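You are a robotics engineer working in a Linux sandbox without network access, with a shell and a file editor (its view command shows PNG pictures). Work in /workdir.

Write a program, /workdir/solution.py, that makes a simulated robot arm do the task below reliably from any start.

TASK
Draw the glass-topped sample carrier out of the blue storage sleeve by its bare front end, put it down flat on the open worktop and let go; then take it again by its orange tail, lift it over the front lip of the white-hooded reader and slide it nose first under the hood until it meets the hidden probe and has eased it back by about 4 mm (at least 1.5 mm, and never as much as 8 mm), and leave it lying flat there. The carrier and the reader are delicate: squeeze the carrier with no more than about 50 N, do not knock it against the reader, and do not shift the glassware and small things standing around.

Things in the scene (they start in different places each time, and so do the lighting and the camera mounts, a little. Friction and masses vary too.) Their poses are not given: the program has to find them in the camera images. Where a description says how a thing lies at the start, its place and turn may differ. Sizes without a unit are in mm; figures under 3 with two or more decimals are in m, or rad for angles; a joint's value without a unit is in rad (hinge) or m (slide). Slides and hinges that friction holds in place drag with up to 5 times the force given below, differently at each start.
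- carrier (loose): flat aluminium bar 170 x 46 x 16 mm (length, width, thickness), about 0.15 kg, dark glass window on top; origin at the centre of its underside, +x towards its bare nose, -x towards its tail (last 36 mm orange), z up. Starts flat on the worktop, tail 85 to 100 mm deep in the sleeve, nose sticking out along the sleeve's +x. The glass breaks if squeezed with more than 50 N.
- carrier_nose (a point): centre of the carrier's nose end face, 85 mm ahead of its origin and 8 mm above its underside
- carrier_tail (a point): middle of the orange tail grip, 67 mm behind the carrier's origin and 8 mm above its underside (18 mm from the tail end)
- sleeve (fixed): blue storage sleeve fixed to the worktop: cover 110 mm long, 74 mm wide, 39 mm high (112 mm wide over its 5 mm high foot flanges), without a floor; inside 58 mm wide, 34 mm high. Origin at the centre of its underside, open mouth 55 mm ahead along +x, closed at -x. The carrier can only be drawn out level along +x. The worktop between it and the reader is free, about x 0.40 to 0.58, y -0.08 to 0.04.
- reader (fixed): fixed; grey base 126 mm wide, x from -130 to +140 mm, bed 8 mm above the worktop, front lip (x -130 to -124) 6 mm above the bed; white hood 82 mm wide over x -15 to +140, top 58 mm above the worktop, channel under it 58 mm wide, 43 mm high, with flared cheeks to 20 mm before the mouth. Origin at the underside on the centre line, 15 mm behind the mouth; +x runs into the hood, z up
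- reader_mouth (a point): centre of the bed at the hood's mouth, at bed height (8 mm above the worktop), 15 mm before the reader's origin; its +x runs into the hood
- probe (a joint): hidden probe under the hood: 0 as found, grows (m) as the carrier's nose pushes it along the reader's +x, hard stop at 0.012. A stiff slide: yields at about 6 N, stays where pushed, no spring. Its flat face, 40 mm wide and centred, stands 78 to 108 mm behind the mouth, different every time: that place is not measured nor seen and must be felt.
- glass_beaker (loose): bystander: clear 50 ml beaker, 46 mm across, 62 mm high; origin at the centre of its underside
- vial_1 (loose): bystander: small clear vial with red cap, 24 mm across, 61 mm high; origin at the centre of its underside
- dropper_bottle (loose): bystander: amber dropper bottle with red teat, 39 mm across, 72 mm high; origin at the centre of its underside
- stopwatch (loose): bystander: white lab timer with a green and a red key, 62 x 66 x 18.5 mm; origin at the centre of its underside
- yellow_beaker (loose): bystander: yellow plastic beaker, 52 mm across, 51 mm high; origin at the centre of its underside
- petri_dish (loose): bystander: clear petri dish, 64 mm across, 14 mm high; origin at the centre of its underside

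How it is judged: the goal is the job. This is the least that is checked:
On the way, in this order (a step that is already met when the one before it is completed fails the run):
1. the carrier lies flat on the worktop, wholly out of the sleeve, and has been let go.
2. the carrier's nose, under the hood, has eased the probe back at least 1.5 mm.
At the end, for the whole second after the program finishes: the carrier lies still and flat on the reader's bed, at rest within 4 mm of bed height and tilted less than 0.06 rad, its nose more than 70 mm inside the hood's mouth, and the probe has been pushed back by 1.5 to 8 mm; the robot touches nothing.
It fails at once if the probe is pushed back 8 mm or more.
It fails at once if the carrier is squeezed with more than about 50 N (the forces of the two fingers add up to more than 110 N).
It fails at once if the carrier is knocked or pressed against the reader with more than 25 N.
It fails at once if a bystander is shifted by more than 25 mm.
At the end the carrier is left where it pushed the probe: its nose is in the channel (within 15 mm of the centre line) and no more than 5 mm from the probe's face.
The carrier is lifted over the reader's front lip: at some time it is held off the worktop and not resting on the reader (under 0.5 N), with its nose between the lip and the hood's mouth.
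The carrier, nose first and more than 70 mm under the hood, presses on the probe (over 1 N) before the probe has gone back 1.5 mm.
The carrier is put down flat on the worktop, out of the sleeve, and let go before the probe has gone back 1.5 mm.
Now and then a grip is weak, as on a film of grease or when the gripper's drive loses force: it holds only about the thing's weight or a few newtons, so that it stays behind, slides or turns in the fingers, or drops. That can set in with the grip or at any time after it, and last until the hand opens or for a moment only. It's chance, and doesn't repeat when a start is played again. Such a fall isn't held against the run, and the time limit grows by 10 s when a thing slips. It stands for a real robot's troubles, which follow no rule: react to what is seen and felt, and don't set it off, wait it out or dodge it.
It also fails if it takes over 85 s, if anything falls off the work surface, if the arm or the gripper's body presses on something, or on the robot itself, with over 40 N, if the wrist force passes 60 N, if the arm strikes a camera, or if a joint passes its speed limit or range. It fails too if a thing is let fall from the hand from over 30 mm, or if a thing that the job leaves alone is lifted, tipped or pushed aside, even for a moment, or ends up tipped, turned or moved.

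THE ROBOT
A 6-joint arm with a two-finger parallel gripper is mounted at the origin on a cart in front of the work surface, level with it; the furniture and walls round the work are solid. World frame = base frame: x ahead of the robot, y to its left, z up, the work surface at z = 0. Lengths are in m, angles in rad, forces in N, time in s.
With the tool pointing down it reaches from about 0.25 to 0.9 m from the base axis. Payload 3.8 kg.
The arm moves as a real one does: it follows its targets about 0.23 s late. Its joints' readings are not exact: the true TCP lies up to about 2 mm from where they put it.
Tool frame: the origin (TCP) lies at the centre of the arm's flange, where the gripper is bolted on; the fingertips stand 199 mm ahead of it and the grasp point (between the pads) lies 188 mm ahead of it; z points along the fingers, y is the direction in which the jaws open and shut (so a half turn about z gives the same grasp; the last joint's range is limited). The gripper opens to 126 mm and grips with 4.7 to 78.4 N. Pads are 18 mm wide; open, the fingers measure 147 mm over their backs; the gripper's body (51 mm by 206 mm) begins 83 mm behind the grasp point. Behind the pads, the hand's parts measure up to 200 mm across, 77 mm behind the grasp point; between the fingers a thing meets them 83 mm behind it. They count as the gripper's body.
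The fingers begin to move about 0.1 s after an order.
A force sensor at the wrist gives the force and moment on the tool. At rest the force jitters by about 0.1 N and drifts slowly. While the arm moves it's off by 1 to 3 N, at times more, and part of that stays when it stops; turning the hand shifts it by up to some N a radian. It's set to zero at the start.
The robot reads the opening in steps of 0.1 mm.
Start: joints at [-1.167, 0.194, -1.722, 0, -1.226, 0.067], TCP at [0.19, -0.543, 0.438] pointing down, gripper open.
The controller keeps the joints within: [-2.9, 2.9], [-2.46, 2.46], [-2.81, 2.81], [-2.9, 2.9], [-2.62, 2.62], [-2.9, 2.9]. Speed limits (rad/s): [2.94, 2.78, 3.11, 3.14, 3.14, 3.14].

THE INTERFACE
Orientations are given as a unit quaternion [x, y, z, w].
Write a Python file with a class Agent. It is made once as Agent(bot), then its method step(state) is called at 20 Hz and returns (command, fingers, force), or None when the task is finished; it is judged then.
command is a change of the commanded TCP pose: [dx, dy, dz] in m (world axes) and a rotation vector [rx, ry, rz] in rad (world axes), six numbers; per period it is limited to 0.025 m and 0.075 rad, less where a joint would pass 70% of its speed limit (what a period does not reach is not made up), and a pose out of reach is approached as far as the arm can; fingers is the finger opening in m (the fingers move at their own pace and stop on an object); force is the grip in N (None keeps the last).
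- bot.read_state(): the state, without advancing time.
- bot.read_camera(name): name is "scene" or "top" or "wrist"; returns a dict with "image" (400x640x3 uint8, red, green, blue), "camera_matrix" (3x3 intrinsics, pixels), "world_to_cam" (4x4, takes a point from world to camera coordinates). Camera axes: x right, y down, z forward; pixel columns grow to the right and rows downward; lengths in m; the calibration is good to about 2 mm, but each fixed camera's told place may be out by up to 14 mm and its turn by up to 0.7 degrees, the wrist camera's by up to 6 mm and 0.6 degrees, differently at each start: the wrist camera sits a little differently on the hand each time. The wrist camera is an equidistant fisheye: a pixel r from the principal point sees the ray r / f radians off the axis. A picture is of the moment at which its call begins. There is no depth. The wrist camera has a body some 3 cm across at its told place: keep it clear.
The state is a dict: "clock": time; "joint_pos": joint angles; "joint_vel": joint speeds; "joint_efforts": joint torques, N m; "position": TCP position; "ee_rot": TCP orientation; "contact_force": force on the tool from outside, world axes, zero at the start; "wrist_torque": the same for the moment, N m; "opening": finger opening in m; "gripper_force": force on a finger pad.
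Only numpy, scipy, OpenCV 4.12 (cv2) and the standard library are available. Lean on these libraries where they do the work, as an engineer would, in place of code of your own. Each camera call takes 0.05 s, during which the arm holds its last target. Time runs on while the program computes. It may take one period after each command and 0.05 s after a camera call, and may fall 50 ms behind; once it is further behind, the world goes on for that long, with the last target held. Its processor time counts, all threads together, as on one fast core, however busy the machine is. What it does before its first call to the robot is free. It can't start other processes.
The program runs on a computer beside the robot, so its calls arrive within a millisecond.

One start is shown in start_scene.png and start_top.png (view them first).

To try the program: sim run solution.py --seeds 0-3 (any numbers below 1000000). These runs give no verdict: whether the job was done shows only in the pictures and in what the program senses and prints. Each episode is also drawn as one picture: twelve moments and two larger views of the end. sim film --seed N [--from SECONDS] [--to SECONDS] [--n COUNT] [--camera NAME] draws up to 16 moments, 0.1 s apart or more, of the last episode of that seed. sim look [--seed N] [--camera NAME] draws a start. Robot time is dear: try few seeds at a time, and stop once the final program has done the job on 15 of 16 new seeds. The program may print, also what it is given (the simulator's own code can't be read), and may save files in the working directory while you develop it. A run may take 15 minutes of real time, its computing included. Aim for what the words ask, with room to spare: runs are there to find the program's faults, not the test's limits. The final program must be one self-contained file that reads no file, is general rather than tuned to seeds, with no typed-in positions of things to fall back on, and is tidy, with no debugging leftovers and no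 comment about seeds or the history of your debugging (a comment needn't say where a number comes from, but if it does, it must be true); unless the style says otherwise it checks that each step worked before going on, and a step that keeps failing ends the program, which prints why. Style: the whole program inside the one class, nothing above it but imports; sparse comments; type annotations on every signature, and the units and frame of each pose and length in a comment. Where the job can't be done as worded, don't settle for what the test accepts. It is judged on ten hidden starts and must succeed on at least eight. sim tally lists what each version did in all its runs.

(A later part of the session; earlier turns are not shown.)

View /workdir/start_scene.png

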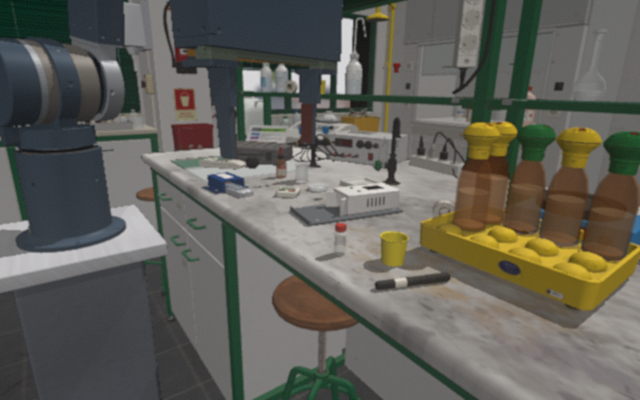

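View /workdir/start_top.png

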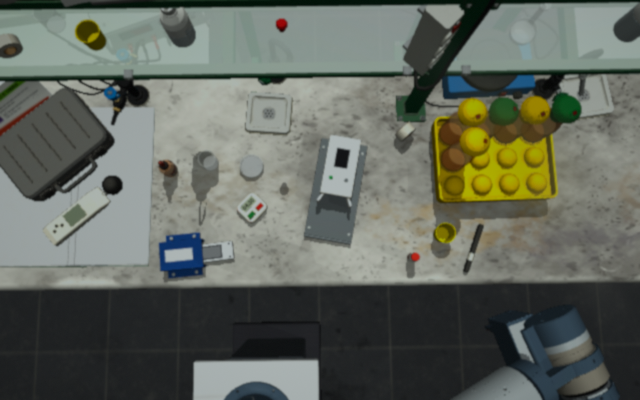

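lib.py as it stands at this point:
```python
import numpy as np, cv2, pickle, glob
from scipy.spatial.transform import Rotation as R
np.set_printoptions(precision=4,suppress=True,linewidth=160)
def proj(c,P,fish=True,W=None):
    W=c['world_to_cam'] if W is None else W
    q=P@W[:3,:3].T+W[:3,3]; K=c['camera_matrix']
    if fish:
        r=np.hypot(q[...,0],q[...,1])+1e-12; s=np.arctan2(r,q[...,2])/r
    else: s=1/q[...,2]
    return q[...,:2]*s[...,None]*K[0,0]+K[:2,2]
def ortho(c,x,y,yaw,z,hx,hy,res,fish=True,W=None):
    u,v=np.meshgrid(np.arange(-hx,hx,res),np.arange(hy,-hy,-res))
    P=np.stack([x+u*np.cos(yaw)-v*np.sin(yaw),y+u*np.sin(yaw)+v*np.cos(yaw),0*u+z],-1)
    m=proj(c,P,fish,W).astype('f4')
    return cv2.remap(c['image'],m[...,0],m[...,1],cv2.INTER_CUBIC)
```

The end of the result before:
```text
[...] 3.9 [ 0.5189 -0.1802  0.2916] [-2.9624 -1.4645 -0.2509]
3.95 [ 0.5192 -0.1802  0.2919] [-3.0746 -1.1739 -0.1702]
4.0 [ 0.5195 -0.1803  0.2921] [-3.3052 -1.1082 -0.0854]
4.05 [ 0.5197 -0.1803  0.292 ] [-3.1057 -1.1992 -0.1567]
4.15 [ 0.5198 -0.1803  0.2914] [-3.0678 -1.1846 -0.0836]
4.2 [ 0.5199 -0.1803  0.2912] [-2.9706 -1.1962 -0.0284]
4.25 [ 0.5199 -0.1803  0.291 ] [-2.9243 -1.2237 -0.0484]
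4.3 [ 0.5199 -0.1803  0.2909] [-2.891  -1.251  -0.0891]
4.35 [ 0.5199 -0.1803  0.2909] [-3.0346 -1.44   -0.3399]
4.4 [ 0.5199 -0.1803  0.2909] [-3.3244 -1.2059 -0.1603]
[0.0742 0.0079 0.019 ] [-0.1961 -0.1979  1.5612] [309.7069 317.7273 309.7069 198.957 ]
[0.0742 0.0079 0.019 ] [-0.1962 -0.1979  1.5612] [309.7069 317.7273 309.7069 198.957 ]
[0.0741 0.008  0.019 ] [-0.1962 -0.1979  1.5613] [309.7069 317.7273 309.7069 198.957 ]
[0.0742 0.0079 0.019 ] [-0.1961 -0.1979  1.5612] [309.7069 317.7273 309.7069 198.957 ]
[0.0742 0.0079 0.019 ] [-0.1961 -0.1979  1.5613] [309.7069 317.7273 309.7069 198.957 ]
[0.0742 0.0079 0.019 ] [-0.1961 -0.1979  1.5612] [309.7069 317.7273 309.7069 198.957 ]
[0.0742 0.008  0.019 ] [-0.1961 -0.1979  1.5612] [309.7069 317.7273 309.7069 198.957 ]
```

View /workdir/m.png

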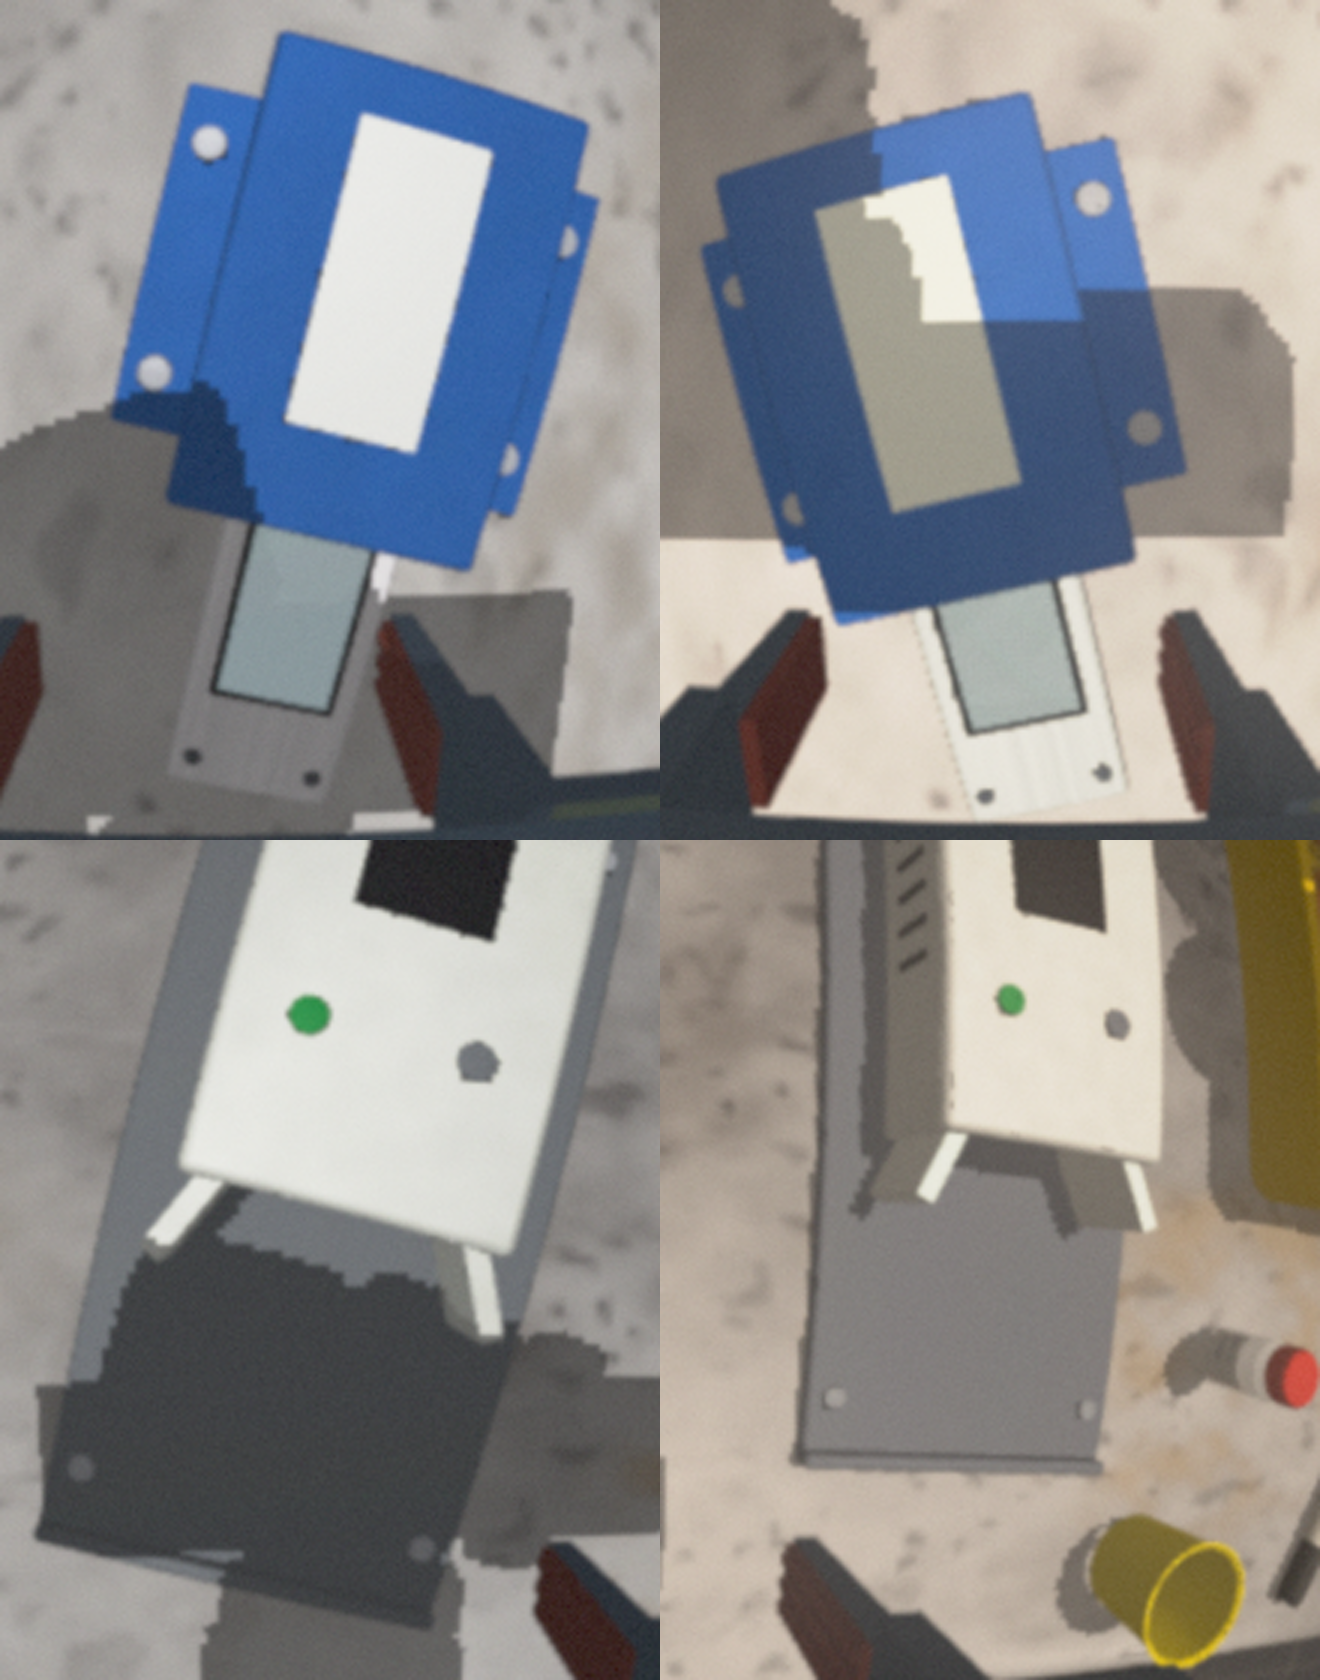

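```bash
cd /workdir; cat > t1.py <<'E'
from lib import *
fs=sorted(glob.glob('d/p1_*'))
t0,s,p0,l=pickle.load(open(fs[0],'rb'));t,s,p,l=pickle.load(open(fs[1],'rb'))
def back(c,uv,z):
    K=c['camera_matrix'];m=(np.array(uv,float)-K[:2,2])/K[0,0];r=np.linalg.norm(m,axis=-1,keepdims=True)
    d=np.c_[m/r*np.sin(r),np.cos(r)];T=np.linalg.inv(c['world_to_cam']);d=d@T[:3,:3].T
    return T[:3,3]+d*((z-T[2,3])/d[:,2:])
def show(c,pts,z,hx,hy):
    a,b=back(c,pts,z);yaw=np.arctan2(*(b-a)[1::-1]);print(a,yaw)
    im=ortho(c,a[0],a[1],yaw,z,hx,hy,0.0002).copy()
    h,w=im.shape[:2]
    for k in range(-30,31):
        cv2.line(im,(w//2+k*50,h//2-6),(w//2+k*50,h//2+6),(255,0,0));cv2.line(im,(w//2-6,h//2+k*50),(w//2+6,h//2+k*50),(255,0,0))
    return im
a=show(p[4][1],[(369.5,124),(357,175.5)],0.039,0.12,0.06)
b=show(p[4][1],[(331,264),(344,209)],0.016,0.12,0.04)
c=show(p0[1][1],[(509,188),(522,50)],0.058,0.12,0.06)
c=show(p0[1][1],[(519,110),(522,50)],0.058,0.12,0.06)
cv2.imwrite('m.png',np.vstack([a[:,:1200],b[:,:1200],c[:,:1200]])[...,::-1])
E
python3 t1.py
```

View /workdir/m.png

```text
[0.4927 0.1734 0.039 ] -1.790278421954555
[0.4693 0.0621 0.016 ] 1.3727539224064849
[ 0.5488 -0.3444  0.058 ] -0.07359666396000572
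[ 0.6128 -0.3488  0.058 ] -0.08027543410205079
```

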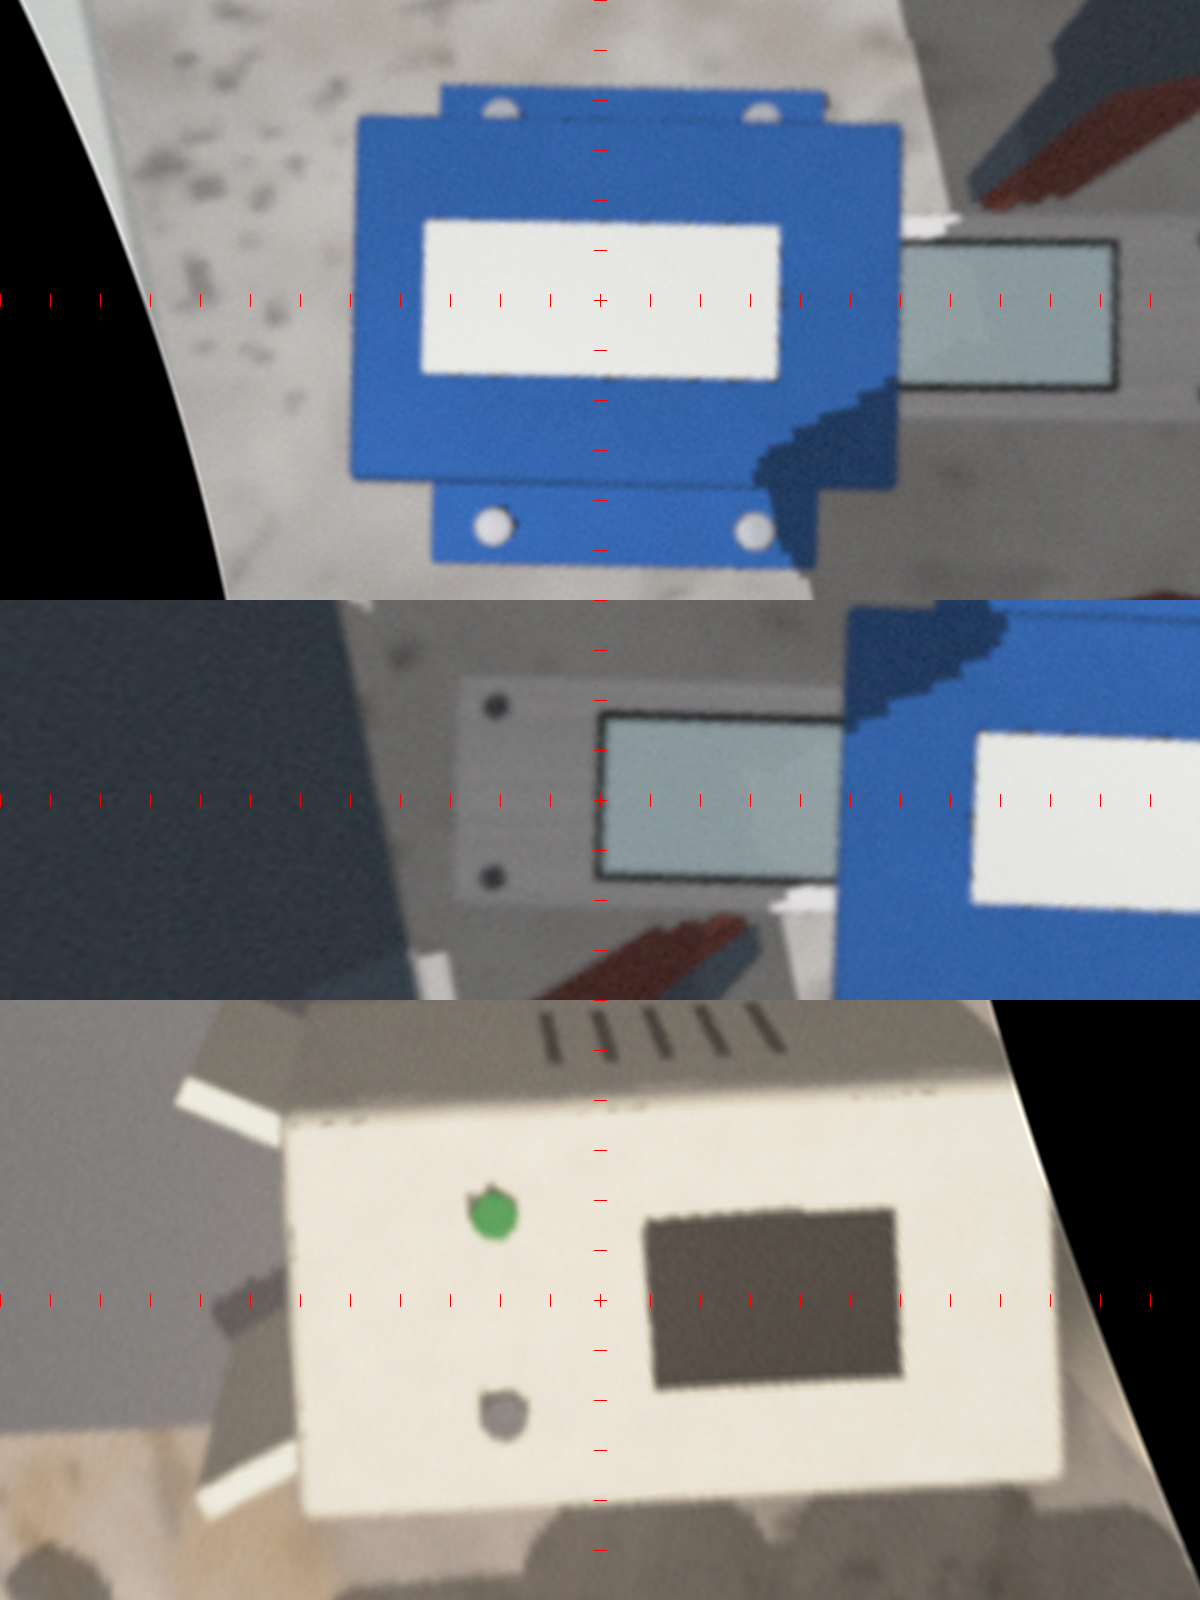

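```bash
cd /workdir; cat > solution.py <<'E'
from collections.abc import Callable, Generator
from typing import Any, NamedTuple

import cv2
import numpy as np
from numpy.linalg import inv, norm
from scipy.ndimage import gaussian_filter1d
from scipy.optimize import least_squares
from scipy.spatial.transform import Rotation


class Agent:
    """Draws the carrier out of its sleeve, regrips it by the tail and eases it against the reader's probe.

    Lengths are in m, angles in rad and forces in N unless a comment says otherwise. A pose is a 4x4 matrix.
    The world, sleeve, reader and carrier frames are those of the task. The hand frame has its origin between
    the fingertips, x along the tool's x (the wrist camera's side) and z up along the fingers.
    """

    class Setback(Exception):
        """A step did not work."""

    class View(NamedTuple):
        layers: dict[str, np.ndarray]
        matrix: np.ndarray  # intrinsics, px
        camera: np.ndarray  # told camera pose, world frame
        hand: np.ndarray  # hand pose, world frame
        wrist: bool

    class Model(NamedTuple):
        name: str
        points: np.ndarray  # samples along the edges, m, the thing's frame
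        normals: np.ndarray  # unit vectors across the edges, the thing's frame
        kinds: np.ndarray  # "light" or "blue": rises along the normal; "line": a thin dark line

    Steps = Generator[tuple[np.ndarray, float, float], None, Any]

    PERIOD = 0.05  # s
    TRIES = 5
    GRIP_FORCE = 36.0  # N
    OPEN = 0.070  # m between the pads
    FINGERS = 0.199  # m from the flange to the fingertips, tool frame

    # m, carrier frame
    HALF_LENGTH = 0.085
    WIDTH = 0.046
    NOSE_GRIP = 0.070
    TAIL_GRIP = -0.067
    TIP_HEIGHT = 0.004

    # m, sleeve frame
    SLEEVE_MOUTH = 0.055
    TAIL_ROOM = 0.040

    # m, reader frame
    BED = 0.008
    LIP = -0.127
    MOUTH = -0.015
    CARRY_HEIGHT = 0.024
    GLIDE_HEIGHT = 0.010

    # m, the nose's depth past the reader's mouth along the reader's x
    ENTRY_DEPTH = -0.032
    LOWER_DEPTH = 0.069
    PROBE_DEPTHS = (0.078, 0.108)
    PUSH = 0.004

    def __init__(self, bot: Any) -> None:
        self.bot = bot
        # edges in mm, each in its thing's frame
        self.sleeve_model = self.model("sleeve", [
            *self.outline(-55, 55, 37, 39, "blue", 1)[1::2],
            *self.outline(-40, 30, 15, 39.4, "blue", -1),
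            *[edge for a, b in ((-55, -43), (43, 55)) for edge in self.outline(a, b, 37, 39, "blue", 1)[::2]]])
        self.reader_model = self.model("reader", [
            *self.outline(-14.5, 139.5, 40.5, 57.5, "light", 1),
            *self.outline(56, 106, 17, 58.5, "light", -1)])
        self.carrier_model = self.model("carrier", [
            *self.outline(-40, 56, 16.5, 16.3, "line", 1),
            *self.outline(-85, -49, 23, 16, "blue", -1)])
        self.tool_to_hand = self.pose(z=self.FINGERS, roll=np.pi)  # hand pose, tool frame
        self.mount = np.zeros(6)  # error of the wrist camera's told pose, m and rad, camera frame
        self.state: dict[str, Any] = {}
        self.goal = np.eye(4)  # commanded hand pose, world frame
        self.sleeve: np.ndarray | None = None  # world frame
        self.reader: np.ndarray | None = None  # world frame
        self.carrier = np.eye(4)  # last known pose, world frame
        self.held: np.ndarray | None = None  # carrier pose as gripped, hand frame
        self.probe_face: float | None = None  # m, nose depth at which the probe was first felt
        self.opening = self.OPEN  # m
        self.force = self.GRIP_FORCE  # N
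        self.steps = self.run()

    def step(self, state: dict[str, Any]) -> tuple[np.ndarray, float, float] | None:
        self.state = state
        try:
            return next(self.steps, None)
        except self.Setback as reason:
            print(f"Giving up: {reason}")
            return None

    # The job

    def run(self) -> Steps:
        yield from self.wait(0.3)
        self.goal = self.hand(self.state)
        yield from self.retry("find the sleeve and the reader", self.survey)
        yield from self.retry("draw the carrier out", self.draw_out)
        yield from self.retry("load the reader", self.load)
        yield from self.rise(0.10)
        yield from self.wait(0.4)

    def retry(self, what: str, attempt: Callable[[], Steps]) -> Steps:
        for _ in range(self.TRIES):
            try:
                return (yield from attempt())
            except self.Setback as reason:
                print(f"{self.state['clock']:.1f} s: failed to {what}: {reason}")
                if self.held is not None:
                    yield from self.put_down()
        yield from self.rise(0.10)
        raise self.Setback(f"could not {what} in {self.TRIES} tries")

    def survey(self) -> Steps:
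        """Finds the fixed things roughly from above, then fits them and the wrist camera's mount together."""
        top = self.look("top")
        bench = self.pose(x=0.575)  # middle of the arm's reach, world frame
        circle = np.arange(-np.pi, np.pi, 0.08)
        reader = self.search(self.reader_model, top, bench, 0.45, circle, 0.003)
        sleeve = self.search(self.sleeve_model, top, bench, 0.45, circle[circle < 0], 0.003)

        near = np.arange(-0.12, 0.13, 0.03)
        reader_views, sleeve_views = [], []
        # hand poses to look from, m, in the frame of the thing looked at
        yield from self.move(reader @ self.pose(x=-0.05, z=0.16), 0.35)
        reader_views.append((yield from self.still_look()))
        reader = self.search(self.reader_model, reader_views[0], reader, 0.05, near, 0.0015)
        yield from self.move(reader @ self.pose(x=-0.07, z=0.10), 0.2)
        reader_views.append((yield from self.still_look()))

        yield from self.move(self.pose(*sleeve[:2, 3], 0.13, self.yaw(reader)) @ self.pose(x=-0.03), 0.35)
        sleeve_views.append((yield from self.still_look()))
        sleeve = self.search(self.sleeve_model, sleeve_views[0], sleeve, 0.05, np.r_[near, near + np.pi], 0.0015)
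        for x, z in ((0.06, 0.14), (0.09, 0.08)):
            yield from self.move(sleeve @ self.pose(x=x, z=z, yaw=np.pi), 0.2)
            sleeve_views.append((yield from self.still_look()))

        self.reader, self.sleeve = self.calibrate(
            [(self.reader_model, reader_views, reader), (self.sleeve_model, sleeve_views, sleeve)])
        self.carrier = self.sleeve @ self.pose(x=self.SLEEVE_MOUTH - 0.0925 + self.HALF_LENGTH)

    def draw_out(self) -> Steps:
        yield from self.find_carrier(self.NOSE_GRIP, self.sleeve, on_worktop=True)
        if self.tail_gap() > 0.75 * self.TAIL_ROOM:
            return
        yield from self.take(self.NOSE_GRIP)
        lift = 0.003  # m above the worktop
        x = (inv(self.sleeve) @ self.carrier)[0, 3]  # m, sleeve frame
        clear = self.SLEEVE_MOUTH + self.HALF_LENGTH + 0.012  # m, sleeve frame
        yield from self.carry(self.sleeve @ self.pose(x=x, z=lift), 0.02)
        yield from self.carry(self.sleeve @ self.pose(x=max(x, clear), z=lift), 0.06)

        mouth = (self.sleeve @ self.pose(x=self.SLEEVE_MOUTH))[:2, 3]  # m, world frame
        across = (self.reader @ self.pose(x=self.LIP))[:2, 3] - mouth  # m, world frame
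        spot = self.pose(*mouth, lift, np.arctan2(across[1], across[0]))  # world frame
        yield from self.carry(spot @ self.pose(x=self.TAIL_ROOM + self.HALF_LENGTH), 0.06)
        yield from self.put_down()
        self.carrier = self.fit(self.carrier_model, [self.look()], self.flat(self.carrier, 0.0))
        if self.tail_gap() < 0.75 * self.TAIL_ROOM:
            raise self.Setback("the carrier is not clear of the sleeve")

    def load(self) -> Steps:
        yield from self.find_carrier(self.TAIL_GRIP, None, on_worktop=False)
        if self.seated():
            return
        yield from self.take(self.TAIL_GRIP)
        if self.depth() < self.LOWER_DEPTH - 0.004:
            yield from self.lift_over_lip()
        start = min(self.depth(), (self.probe_face or np.inf) + 0.002)  # m, nose depth
        yield from self.carry(self.in_channel(start, self.GLIDE_HEIGHT), 0.02)
        yield from self.wait(0.3)
        yield from self.ease_probe()
        yield from self.put_down()
        self.carrier = self.fit(self.carrier_model, [self.look()], self.flat(self.carrier, self.BED))
        if not self.seated():
            raise self.Setback("the carrier does not lie where the probe should have left it")
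        print(f"Probe felt {self.probe_face * 1e3:.1f} mm in and eased back "
              f"{(self.depth() - self.probe_face) * 1e3:.1f} mm")

    def lift_over_lip(self) -> Steps:
        depth = self.depth() if self.depth() > -0.015 and self.in_line(0.015) else self.ENTRY_DEPTH
        yield from self.carry(self.flat(self.carrier, self.CARRY_HEIGHT), 0.04)
        yield from self.wait(0.3)
        self.check_grip()
        yield from self.carry(self.in_channel(depth, self.CARRY_HEIGHT), 0.09)
        yield from self.wait(0.3)
        self.check_grip()
        yield from self.carry(self.in_channel(self.LOWER_DEPTH, self.CARRY_HEIGHT), 0.035)
        yield from self.wait(0.3)
        self.check_grip()

    def ease_probe(self) -> Steps:
        """Creeps along the channel until the probe is felt, then on until the carrier has gone PUSH further."""
        stride = 0.006 * self.PERIOD  # m per period
        axis = self.reader[:3, 0]
        pushes = [self.push()]
        while self.probe_face is None:
            yield self.order(self.shifted(self.goal, stride * axis))
            pushes.append(self.push())
            felt = pushes[-1] - np.median(pushes[-20:]) > 2.0
            if felt or len(pushes) % 4 == 0:
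                try:
                    self.check_grip()
                finally:
                    if felt and self.depth() > self.PROBE_DEPTHS[0] - 0.004:
                        self.probe_face = self.depth()
                if felt and self.probe_face is None:
                    raise self.Setback("the carrier caught on something short of the probe")
            if self.depth() > self.PROBE_DEPTHS[1] + 0.004:
                raise self.Setback("no probe was felt")

        free = np.median(pushes[-20:])  # N
        for _ in range(40):
            self.check_grip()
            left = self.probe_face + self.PUSH - self.depth()  # m
            if left < 0.0003:
                break
            if self.push() - free > 35.0:
                raise self.Setback("the probe does not yield")
            yield self.order(self.shifted(self.goal, min(0.0004, 0.2 * left) * axis))
        yield from self.move(self.shifted(self.hand(self.state), -0.0005 * axis), 0.01)

    def tail_gap(self) -> float:
        """How far the tail end lies outside the sleeve's mouth, m, sleeve frame."""
        return (inv(self.sleeve) @ self.carrier @ self.pose(x=-self.HALF_LENGTH))[0, 3] - self.SLEEVE_MOUTH

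    def nose(self) -> np.ndarray:
        """The underside of the carrier's nose, m, reader frame."""
        return (inv(self.reader) @ self.carrier @ self.pose(x=self.HALF_LENGTH))[:3, 3]

    def depth(self) -> float:
        """How far the nose is past the reader's mouth, m, reader frame."""
        return self.nose()[0] - self.MOUTH

    def in_line(self, tolerance: float) -> bool:  # m from the reader's centre line
        return abs(self.nose()[1]) < tolerance

    def seated(self) -> bool:
        return self.probe_face is not None and self.in_line(0.008) and self.depth() - self.probe_face > 0.0027

    def in_channel(self, depth: float, height: float) -> np.ndarray:
        """World pose of the carrier with this nose depth and underside height, both m, reader frame."""
        return self.reader @ self.pose(x=self.MOUTH + depth - self.HALF_LENGTH, z=height)

    # Handling

    def grip_pose(self, along: float) -> np.ndarray:
        """World pose of the hand for a grip at x = along (m, carrier frame), camera towards the window."""
        yaw, pitch, _ = Rotation.from_matrix(self.carrier[:3, :3]).as_euler("ZYX")
        unrolled = self.pose(*self.carrier[:3, 3], yaw, pitch)
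        return unrolled @ self.pose(x=along, z=self.TIP_HEIGHT, yaw=np.pi * (along > 0))

    def find_carrier(self, along: float, heading: np.ndarray | None, on_worktop: bool) -> Steps:
        """Looks from two places and ends above the grip at x = along (m, carrier frame)."""
        yield from self.rise(0.07)
        yield from self.move(self.flat(self.grip_pose(along), 0.11) @ self.pose(y=0.025), 0.2)
        views = [(yield from self.still_look())]
        guess = self.flat(self.carrier, 0.0 if on_worktop else self.BED / 2)
        self.carrier = self.search(self.carrier_model, views[0], guess, 0.06, np.arange(-0.4, 0.41, 0.025), 0.001)
        yield from self.move(self.flat(self.grip_pose(along), 0.065), 0.15)
        views.append((yield from self.still_look()))
        if not on_worktop:
            self.carrier = self.fit(self.carrier_model, views, self.carrier, (0.01, 0.01, 0.01, 0.05, 0.1, 0.1),
                                    (0.005, 0.003, 0.0015))
            if self.carrier[2, 2] < np.cos(0.035):
                return
        support = self.BED if self.carrier[2, 3] > self.BED / 2 else 0.0  # m, world frame
        self.carrier = self.fit(self.carrier_model, views, self.flat(self.carrier, support))

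    def take(self, along: float) -> Steps:  # m, carrier frame
        grip = self.grip_pose(along)
        yield from self.move(self.shifted(grip, [0, 0, 0.022]), 0.10)
        if (yield from self.move(grip, 0.04, limit=8.0)):
            yield from self.move(self.shifted(self.goal, [0, 0, 0.003]), 0.02)
        yield from self.wait(0.3)
        self.opening, self.force = self.WIDTH - 0.012, 12.0
        yield from self.wait_for_fingers()
        self.force = self.GRIP_FORCE
        yield from self.wait(0.25)
        view = self.look()
        self.held = inv(view.hand) @ self.carrier
        if abs(self.state["opening"] - self.WIDTH) > 0.004:
            raise self.Setback("the fingers did not close on the carrier")
        self.carrier = self.fit(self.carrier_model, [view], self.carrier)
        self.held = inv(view.hand) @ self.carrier

    def carry(self, target: np.ndarray, speed: float) -> Steps:  # carrier pose, world frame; m/s
        if (yield from self.move(target, speed, limit=9.0, frame=self.held)):
            raise self.Setback("the carrier met something")
        self.carrier = self.goal @ self.held

    def check_grip(self) -> None:
        """Updates the carrier's pose from a wrist picture and raises if it has moved in the fingers."""
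        view = self.look()
        self.carrier = view.hand @ self.held
        if self.state["opening"] < self.WIDTH - 0.004:
            raise self.Setback("the carrier left the fingers")
        window_shows = self.held[0, 0] > 0 and self.depth() < 0.01
        slack = (0.005, 0.001, 1e-5, 1e-5, 0.1 if window_shows else 1e-5, 0.02)
        self.carrier = self.fit(self.carrier_model, [view], self.carrier, slack, (0.003, 0.0015), inv(self.held)[:3, 3])
        moved = inv(view.hand @ self.held) @ self.carrier  # carrier frame
        pitch = Rotation.from_matrix(moved[:3, :3]).as_rotvec()[1]
        if norm(moved[:2, 3]) > 0.002 or abs(pitch) > 0.03:
            raise self.Setback("the carrier slipped in the fingers")

    def put_down(self) -> Steps:
        """Lowers the hand until the carrier is supported, and lets go."""
        self.held = None
        yield from self.wait(0.25)
        floor = self.goal.copy()  # world frame
        floor[2, 3] = self.TIP_HEIGHT - 0.001
        yield from self.move(floor, 0.012, limit=3.0)
        self.opening = self.OPEN
        yield from self.wait_for_fingers()
        if self.state["opening"] < self.OPEN - 0.008:
            raise self.Setback("the fingers did not open")

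    # Motion

    def order(self, goal: np.ndarray) -> tuple[np.ndarray, float, float]:  # hand pose, world frame
        old, new = self.goal @ inv(self.tool_to_hand), goal @ inv(self.tool_to_hand)
        self.goal = goal
        turn = Rotation.from_matrix(new[:3, :3] @ old[:3, :3].T).as_rotvec()
        return np.r_[new[:3, 3] - old[:3, 3], turn], self.opening, self.force

    def move(self, target: np.ndarray, speed: float, limit: float = np.inf, frame: np.ndarray | None = None) -> Steps:
        """Takes a frame fixed in the hand to a world pose at speed (m/s); returns True if a force of limit stopped it."""
        frame = np.eye(4) if frame is None else frame
        start = self.goal @ frame
        shift = target[:3, 3] - start[:3, 3]
        turn = Rotation.from_matrix(target[:3, :3] @ start[:3, :3].T).as_rotvec()
        bearing = np.arctan2(self.goal[1, 3], self.goal[0, 3])
        wrist_turn = self.wrap(self.yaw(self.goal) - bearing) + turn[2]
        if abs(wrist_turn) > np.pi:
            turn *= 1 - 2 * np.pi / norm(turn)
        duration = max(norm(shift) / speed, norm(turn) / (1.3 if self.held is None else 0.7), self.PERIOD)
        shares = np.convolve(np.ones(int(np.ceil(duration / self.PERIOD))), np.hanning(9)[1:-1])
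        shares = np.cumsum(shares) / shares.sum()
        if np.isfinite(limit) and self.held is None:
            shares = np.r_[shares, np.ones(4)]
        rest = self.state["contact_force"]
        for count, share in enumerate(shares):
            waypoint = self.shifted(start, share * shift)
            waypoint[:3, :3] = Rotation.from_rotvec(share * turn).as_matrix() @ start[:3, :3]
            yield self.order(waypoint @ inv(frame))
            if norm(self.state["contact_force"] - rest) > limit:
                yield self.order(self.hand(self.state))
                return True
            rest = rest + 0.03 * (self.state["contact_force"] - rest)
            if self.held is not None and count % 4 == 3:
                self.check_grip()
        return False

    def rise(self, height: float) -> Steps:  # m, fingertips, world frame
        if self.goal[2, 3] < height:
            yield from self.move(self.shifted(self.goal, [0, 0, height - self.goal[2, 3]]), 0.12)

    def wait(self, seconds: float) -> Steps:
        for _ in range(round(seconds / self.PERIOD)):
            yield self.order(self.goal)

    def wait_for_fingers(self) -> Steps:
        yield from self.wait(0.25)
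        for _ in range(30):
            before = self.state["opening"]
            yield from self.wait(0.1)
            if abs(self.state["opening"] - before) < 0.0003:
                return

    def still_look(self) -> Steps:
        yield from self.wait(0.45)
        view = self.look()
        if norm(view.hand[:3, 3] - self.goal[:3, 3]) > 0.004:
            self.goal = view.hand
        return view

    def push(self) -> float:
        """Force of the carrier along the reader's x, N, from the wrist moment, which is steadier than the force."""
        return self.state["wrist_torque"] @ self.reader[:3, 1] / (self.FINGERS - self.TIP_HEIGHT)

    def hand(self, state: dict[str, Any]) -> np.ndarray:
        """Measured hand pose, world frame."""
        return self.offset(np.r_[state["position"], Rotation.from_quat(state["ee_rot"]).as_rotvec()]) @ self.tool_to_hand

    # Vision

    def look(self, name: str = "wrist") -> View:
        self.state = self.bot.read_state()
        return self.view(self.bot.read_camera(name), self.hand(self.state), name == "wrist")

    def view(self, shot: dict[str, Any], hand: np.ndarray, wrist: bool) -> View:  # hand pose, world frame
        image = shot["image"].astype(np.float32)
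        grey = cv2.cvtColor(image, cv2.COLOR_RGB2GRAY)
        layers = {"light": grey, "line": grey, "blue": image[..., 2] - image[..., 0]}
        return self.View(layers, shot["camera_matrix"], inv(shot["world_to_cam"]), hand, wrist)

    def camera(self, view: View) -> np.ndarray:
        """Corrected camera pose, world frame."""
        return view.camera @ self.offset(self.mount) if view.wrist else view.camera

    def project(self, view: View, points: np.ndarray) -> np.ndarray:
        """Pixels of points given in m, camera frame."""
        radius = np.hypot(points[..., 0], points[..., 1]) + 1e-12
        scale = np.arctan2(radius, points[..., 2]) / radius if view.wrist else 1 / points[..., 2]
        return (points[..., :2] * scale[..., None] * np.diag(view.matrix)[:2] + view.matrix[:2, 2]).astype(np.float32)

    def search(self, model: Model, view: View, guess: np.ndarray, span: float, turns: np.ndarray,
               cell: float) -> np.ndarray:
        """Best world pose of a model's edges within span (m) of a guessed world pose, on a grid of cell (m)."""
        radius = int(norm(model.points[:, :2], axis=1).max() / cell) + 3
        half = int(span / cell)
        ticks = np.arange(-half - radius, half + radius + 1) * cell
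        plane = np.stack([*np.meshgrid(ticks, ticks), np.full((len(ticks),) * 2, model.points[:, 2].mean())], -1)
        pixels = self.project(view, self.apply(inv(self.camera(view)) @ guess, plane))
        fields = {}
        for kind in set(model.kinds):
            layer = cv2.remap(view.layers[kind], pixels, None, cv2.INTER_LINEAR, borderMode=cv2.BORDER_REPLICATE)
            if kind == "line":
                dark = cv2.morphologyEx(layer, cv2.MORPH_BLACKHAT, np.ones((5, 5), np.uint8))
                fields[kind] = np.tanh((dark / 30) ** 2)
            else:
                slope = np.dstack([cv2.Sobel(layer, -1, *d, scale=1 / 8) for d in ((1, 0), (0, 1))])
                fields[kind] = slope / (norm(slope, axis=2, keepdims=True) + 10)
        best, found = -np.inf, guess
        for turn in turns:
            spin = self.pose(yaw=turn)
            cols, rows = (np.round(self.apply(spin, model.points)[:, :2] / cell).astype(int) + radius).T
            normals = self.apply(spin, model.normals)[:, :2]
            score = 0
            for kind, field in fields.items():
                mine = model.kinds == kind
                template = np.zeros((2 * radius + 1,) * 2 + field.shape[2:], np.float32)
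                template[rows[mine], cols[mine]] = 1 if kind == "line" else normals[mine]
                score = score + cv2.matchTemplate(field, cv2.GaussianBlur(template, (3, 3), 0), cv2.TM_CCORR)
            _, peak, _, place = cv2.minMaxLoc(score)
            if peak > best:
                best, found = peak, guess @ self.pose(*(np.array(place) - half) * cell, yaw=turn)
        return found

    def visible(self, model: Model, view: View, pose: np.ndarray) -> np.ndarray:  # world pose of the model
        """Which edge samples lie in the picture and are hidden by neither the hand, the sleeve nor the hood."""
        points, camera = self.apply(pose, model.points), self.camera(view)
        cols, rows = self.project(view, self.apply(inv(camera), points)).T
        shows = (cols > 8) & (cols < 632) & (rows > 8) & (rows < 290)
        fingers = (-0.012, 0.012), (view.hand, 0.02), None
        if model is self.carrier_model:
            # roofs as (x from, x to, half width, height), m, each in its thing's frame
            for frame, (x0, x1, half, height) in ((self.sleeve, (-0.06, 0.058, 0.04, 0.039)),
                                                  (self.reader, (-0.019, 0.14, 0.044, 0.058))):
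                local, eye = self.apply(inv(frame), points), (inv(frame) @ camera)[:3, 3]
                crossing = local + (eye - local) * (height - local[:, 2:]) / (eye[2] - local[:, 2:])
                shows &= ~((crossing[:, 0] > x0) & (crossing[:, 0] < x1) & (abs(crossing[:, 1]) < half))
        return shows

    def edges(self, model: Model, view: View, pose: np.ndarray, reach: float) -> tuple[np.ndarray, np.ndarray, int]:
        """Looks for each edge sample within reach (m) of where the world pose puts it.

        Returns the indices of those found, their rays in the camera frame and the number looked for.
        """
        pitch = 0.0003  # m between the samples across an edge
        margin = 8
        offsets = np.arange(-round(reach / pitch) - margin, round(reach / pitch) + margin + 1) * pitch
        to_camera = inv(self.camera(view)) @ pose
        wanted = np.flatnonzero(self.visible(model, view, pose))
        found, places = [np.zeros(0, int)], [np.zeros((0, 3))]
        for kind in set(model.kinds[wanted]):
            ids = wanted[model.kinds[wanted] == kind]
            across = model.points[ids, None] + offsets[:, None] * model.normals[ids, None]
            profile = cv2.remap(view.layers[kind], self.project(view, self.apply(to_camera, across)), None,
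                                cv2.INTER_LINEAR)
            if kind == "line":
                response = 20 * gaussian_filter1d(profile - profile.mean(1, keepdims=True), 2.2, order=2)
            else:
                response = 8 * gaussian_filter1d(profile, 2.0, order=1)
            peak = response[:, margin:-margin].argmax(1) + margin
            left, top, right = (response[np.arange(len(ids)), peak + k] for k in (-1, 0, 1))
            good = (top > 14) & (top > left) & (top > right)
            place = offsets[peak[good]] + pitch * 0.5 * (left - right)[good] / (left + right - 2 * top)[good]
            found.append(ids[good])
            places.append(model.points[ids[good]] + place[:, None] * model.normals[ids[good]])
        return np.concatenate(found), self.apply(to_camera, np.concatenate(places)), len(wanted)

    def misfit(self, model: Model, view: View, pose: np.ndarray, ids: np.ndarray, rays: np.ndarray) -> np.ndarray:
        """Distances (mm, model frame) of found edges from those of the model at a world pose."""
        camera = inv(pose) @ self.camera(view)
        rays = rays @ camera[:3, :3].T
        points = model.points[ids] - camera[:3, 3]
        return 1e3 * np.sum((rays * (points[:, 2:] / rays[:, 2:]) - points) * model.normals[ids], axis=1)

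    def require_match(self, model: Model, misfits: np.ndarray, wanted: int) -> None:  # mm
        if np.sum(abs(misfits) < 1.0) < max(12, 0.5 * wanted):
            raise self.Setback(f"the {model.name} is not seen where it should be")

    def fit(self, model: Model, views: list[View], guess: np.ndarray,
            slack: tuple[float, ...] = (0.01, 0.01, 1e-5, 1e-5, 1e-5, 0.1),
            reaches: tuple[float, ...] = (0.004, 0.0015), pivot: Any = (0, 0, 0)) -> np.ndarray:
        """Refines a world pose. slack (m, rad) is how far it may be out, about pivot (m), in the model's frame."""
        centre = self.pose(*pivot)
        before, after = guess @ centre, inv(centre)

        def residuals(change: np.ndarray) -> np.ndarray:
            pose = before @ self.offset(change * slack) @ after
            return np.concatenate([self.misfit(model, view, pose, ids, rays)
                                   for view, (ids, rays, _) in zip(views, found)] + [0.5 * change])

        change, pose = np.zeros(6), guess
        for reach in reaches:
            found = [self.edges(model, view, pose, reach) for view in views]
            result = least_squares(residuals, change, loss="soft_l1", f_scale=0.3, max_nfev=8, ftol=1e-3)
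            change = result.x
            pose = before @ self.offset(change * slack) @ after
        self.require_match(model, result.fun[:-6], sum(wanted for _, _, wanted in found))
        return pose

    def calibrate(self, things: list[tuple[Model, list[View], np.ndarray]]) -> list[np.ndarray]:
        """Fits the wrist camera's mount and the world poses of things standing on the worktop to all their views."""
        spread = np.repeat([0.004, 0.007], 3)  # m and rad, camera frame
        found = []
        for index, (model, views, guess) in enumerate(things):
            for view in views:
                pose = self.search(model, view, guess, 0.025, np.array([-0.03, 0, 0.03]), 0.0015)
                pose = self.fit(model, [view], pose, (0.01, 0.01, 0.005, 0.01, 0.01, 0.1))
                found.append((index, model, view, *self.edges(model, view, pose, 0.0015)))

        def unpack(values: np.ndarray) -> list[np.ndarray]:
            self.mount = values[:6] * spread
            return [guess @ self.pose(x, y, yaw=yaw)
                    for (_, _, guess), (x, y, yaw) in zip(things, values[6:].reshape(-1, 3) * 0.01)]

        def residuals(values: np.ndarray) -> np.ndarray:
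            poses = unpack(values)
            return np.concatenate([self.misfit(model, view, poses[index], ids, rays)
                                   for index, model, view, ids, rays, _ in found] + [2 * values[:6]])

        result = least_squares(residuals, np.zeros(6 + 3 * len(things)), ftol=1e-4)
        if np.median(abs(result.fun)) > 0.8:
            self.mount = np.zeros(6)
            raise self.Setback("the wrist pictures do not agree with one another")
        return unpack(result.x)

    # Geometry

    @staticmethod
    def outline(x0: float, x1: float, half: float, z: float, kind: str, sense: int) -> list[tuple]:
        """Edges of a rectangle (mm, the thing's frame); sense is 1 if kind is stronger inside it, -1 if outside."""
        corners = np.array([[x0, -half, z], [x1, -half, z], [x1, half, z], [x0, half, z]], float)
        return [(*(a, b)[::sense], kind) for a, b in zip(corners, np.roll(corners, -1, axis=0))]

    def model(self, name: str, edges: list[tuple]) -> Model:  # mm, the thing's frame
        samples = []
        for a, b, kind in edges:
            length = norm(b - a)
            for distance in np.linspace(2.5, length - 2.5, round(length / 2.5) - 1):
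                along = (b - a) / length
                samples.append(((a + distance * along) / 1e3, np.cross([0, 0, 1], along), kind))
        return self.Model(name, *map(np.array, zip(*samples)))

    @staticmethod
    def offset(change: np.ndarray) -> np.ndarray:  # shift (m) and rotation vector (rad), the parent frame
        pose = np.eye(4)
        pose[:3, :3], pose[:3, 3] = cv2.Rodrigues(change[3:])[0], change[:3]
        return pose

    @staticmethod
    def pose(x: float = 0, y: float = 0, z: float = 0, yaw: float = 0, pitch: float = 0,
             roll: float = 0) -> np.ndarray:  # m and rad, the parent frame
        pose = np.eye(4)
        pose[:3, :3], pose[:3, 3] = Rotation.from_euler("ZYX", [yaw, pitch, roll]).as_matrix(), (x, y, z)
        return pose

    def flat(self, pose: np.ndarray, height: float) -> np.ndarray:  # m, world frame
        return self.pose(*pose[:2, 3], height, self.yaw(pose))

    @staticmethod
    def shifted(pose: np.ndarray, shift: Any) -> np.ndarray:  # m, world frame
        pose = pose.copy()
        pose[:3, 3] += shift
        return pose

    @staticmethod
    def apply(pose: np.ndarray, points: np.ndarray) -> np.ndarray:  # m, from the pose's frame to its parent
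        return points @ pose[:3, :3].T + pose[:3, 3]

    @staticmethod
    def yaw(pose: np.ndarray) -> float:
        return np.arctan2(pose[1, 0], pose[0, 0])

    @staticmethod
    def wrap(angle: float) -> float:
        return (angle + np.pi) % (2 * np.pi) - np.pi
E
sed -i '/fingers = (-0.012/d' solution.py
cat > t2.py <<'E'
from lib import *
import time
from solution import Agent
def edge_res(a,m,views,pose):
    out={}
    for v in views:
        ids,rays,w=a.edges(m,v,pose,0.002); r=a.misfit(m,v,pose,ids,rays)
        keys=[(tuple(np.round(m.normals[i,:2]).astype(int).tolist()),round(1e3*m.points[i]@abs(m.normals[i]),1)) for i in ids]
        print('  ',m.name,len(ids),w,' '.join(f"{'xy'[abs(k[0][1])]}{k[1]}:{np.median([x for x,kk in zip(r,keys) if kk==k])*sum(k[0]):+.2f}" for k in sorted(set(keys),key=lambda k:(abs(k[0][1]),k[1]))))
def P(T): return np.r_[T[:3,3]*1e3,np.degrees(R.from_matrix(T[:3,:3]).as_euler('ZYX'))].round(2)
if __name__=='__main__':
  for f in sorted(glob.glob('d/p1_*')):
    t,s,p,l=pickle.load(open(f,'rb'));a=Agent(None)
    top=a.view(t,np.eye(4),False);V=[a.view(c,a.hand(st),True) for st,c in p]
    t0=time.process_time()
    circle=np.arange(-np.pi,np.pi,0.08);bench=a.pose(x=0.575)
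    r=a.search(a.reader_model,top,bench,0.45,circle,0.003);sl=a.search(a.sleeve_model,top,bench,0.45,circle[circle<0],0.003)
    print(P(r),P(sl),time.process_time()-t0)
    near=np.arange(-0.12,0.13,0.03)
    r=a.search(a.reader_model,V[1],r,0.05,near,0.0015);sl=a.search(a.sleeve_model,V[5],sl,0.05,np.r_[near,near+np.pi],0.0015)
    print(P(r),P(sl),time.process_time()-t0)
    a.reader,a.sleeve=a.calibrate([(a.reader_model,V[:2],r),(a.sleeve_model,V[3:],sl)])
    print(P(a.reader),P(a.sleeve),a.mount,time.process_time()-t0)
    edge_res(a,a.reader_model,V[:2],a.reader);edge_res(a,a.sleeve_model,V[3:],a.sleeve)
    c=a.search(a.carrier_model,V[3],a.sleeve@a.pose(x=0.0475),0.06,np.arange(-0.4,0.41,0.025),0.001)
    c=a.fit(a.carrier_model,V[3:5],c);print(P(np.linalg.inv(a.sleeve)@c),time.process_time()-t0);edge_res(a,a.carrier_model,V[3:],c)
  import cv2
  a=Agent(None)
  for f in ['start_top.png']+[f'pics/look_{i}.png' for i in range(1,7)]:
    top=a.view(dict(t,image=cv2.imread(f)[...,::-1]),np.eye(4),False)
    print(P(a.search(a.reader_model,top,bench,0.45,circle,0.003)),P(a.search(a.sleeve_model,top,bench,0.45,circle[circle<0],0.003)))
E
OMP_NUM_THREADS=1 python3 t2.py
```

```text
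[ 557.   -336.      0.     -1.24    0.      0.  ] [428.   174.     0.   -79.16   0.     0.  ] 1.8377016279999998
[ 565.77 -346.69    0.     -2.96    0.      0.  ] [433.49 161.31   0.   -77.44   0.     0.  ] 1.9630319330000001
[ 567.37 -352.15    0.     -2.17    0.      0.  ] [435.57 157.01   0.   -77.1    0.     0.  ] [ 0.0044 -0.0015 -0.0012  0.0027 -0.0027  0.0035] 2.1610545529999996
   reader 132 133 x-14.5:-0.66 x56.0:+0.86 y-40.5:+0.32 y-17.0:-0.25 y17.0:-0.04 y40.5:-0.22
   reader 221 223 x-14.5:-0.45 x56.0:+0.59 x106.0:+0.81 x139.5:-0.79 y-40.5:-0.04 y-17.0:-0.36 y17.0:-0.19 y40.5:+0.09
   sleeve 150 150 x-55.0:+0.38 x-40.0:-0.54 x30.0:+0.62 x55.0:-0.34 y-37.0:+0.52 y-15.0:-0.50 y15.0:+0.26 y37.0:-0.34
   sleeve 150 150 x-55.0:+0.31 x-40.0:-0.53 x30.0:+0.70 x55.0:-0.46 y-37.0:+0.69 y-15.0:-0.46 y15.0:+0.39 y37.0:-0.08
   sleeve 148 150 x-55.0:+0.45 x-40.0:-1.10 x30.0:+0.41 x55.0:-0.23 y-37.0:+0.66 y-15.0:-0.66 y15.0:+0.37 y37.0:+0.28
[44.57 -0.59 -0.   -0.34  0.    0.  ] 2.536492665
   carrier 40 40 x56.0:-0.13 y-16.5:+0.44 y16.5:-0.52
   carrier 38 38 x56.0:+0.15 y-16.5:+0.47 y16.5:-0.34
   carrier 44 44 x56.0:-0.52 y-16.5:+0.57 y16.5:-0.29
[ 620.   -210.      0.    -14.99    0.      0.  ] [ 500.    174.      0.   -102.08    0.      0.  ] 1.839199497
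[ 608.69 -211.63    0.    -13.27    0.      0.  ] [ 487.01  170.64    0.   -103.8     0.      0.  ] 1.9658669679999994
[ 611.03 -209.64    0.    -14.55    0.      0.  ] [ 490.04  171.51    0.   -103.95    0.      0.  ] [-0.0024 -0.0022 -0.0011  0.0042  0.0035  0.0061] 2.1590804649999997
   reader 55 55 x-14.5:-0.57 y-40.5:+0.11 y40.5:-0.07
   reader 128 128 x-14.5:-0.38 x56.0:+1.81 y-40.5:+0.06 y-17.0:-0.12 y17.0:-0.26 y40.5:+0.02
   sleeve 150 150 x-55.0:+0.55 x-40.0:-0.83 x30.0:+0.83 x55.0:-0.55 y-37.0:+0.28 y-15.0:-0.74 y15.0:+0.66 y37.0:-0.87
   sleeve 150 150 x-55.0:+0.41 x-40.0:-0.85 x30.0:+0.84 x55.0:-0.39 y-37.0:+0.24 y-15.0:-0.44 y15.0:+0.87 y37.0:-0.64
   sleeve 150 150 x-55.0:+0.40 x-40.0:-1.14 x30.0:+0.68 x55.0:-0.20 y-37.0:+0.54 y-15.0:-0.75 y15.0:+0.73 y37.0:-0.43
[81.48  2.15 -0.    0.83 -0.   -0.  ] 2.610875965
   carrier 40 70 y-16.5:+0.15 y16.5:-0.57
   carrier 40 55 y-16.5:+0.34 y16.5:-0.12
   carrier 53 72 x56.0:+0.27 y-16.5:+0.46 y16.5:-0.49
[ 593.  -189.     0.   -10.4    0.     0. ] [434.   198.     0.   -83.74   0.     0.  ]
[ 605.   -330.      0.     -1.24    0.      0.  ] [464.   183.     0.   -74.58   0.     0.  ]
[ 614.  -228.     0.   -10.4    0.     0. ] [ 467.    171.      0.   -102.08    0.      0.  ]
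[ 620.   -264.      0.     -1.24    0.      0.  ] [443.   192.     0.   -83.74   0.     0.  ]
[ 605.   -234.      0.     -1.24    0.      0.  ] [ 485.    201.      0.   -102.08    0.      0.  ]
[ 554.  -204.     0.   -10.4    0.     0. ] [461.   189.     0.   -97.49   0.     0.  ]
[ 614.   -270.      0.      3.35    0.      0.  ] [494.   192.     0.   -97.49   0.     0.  ]
```

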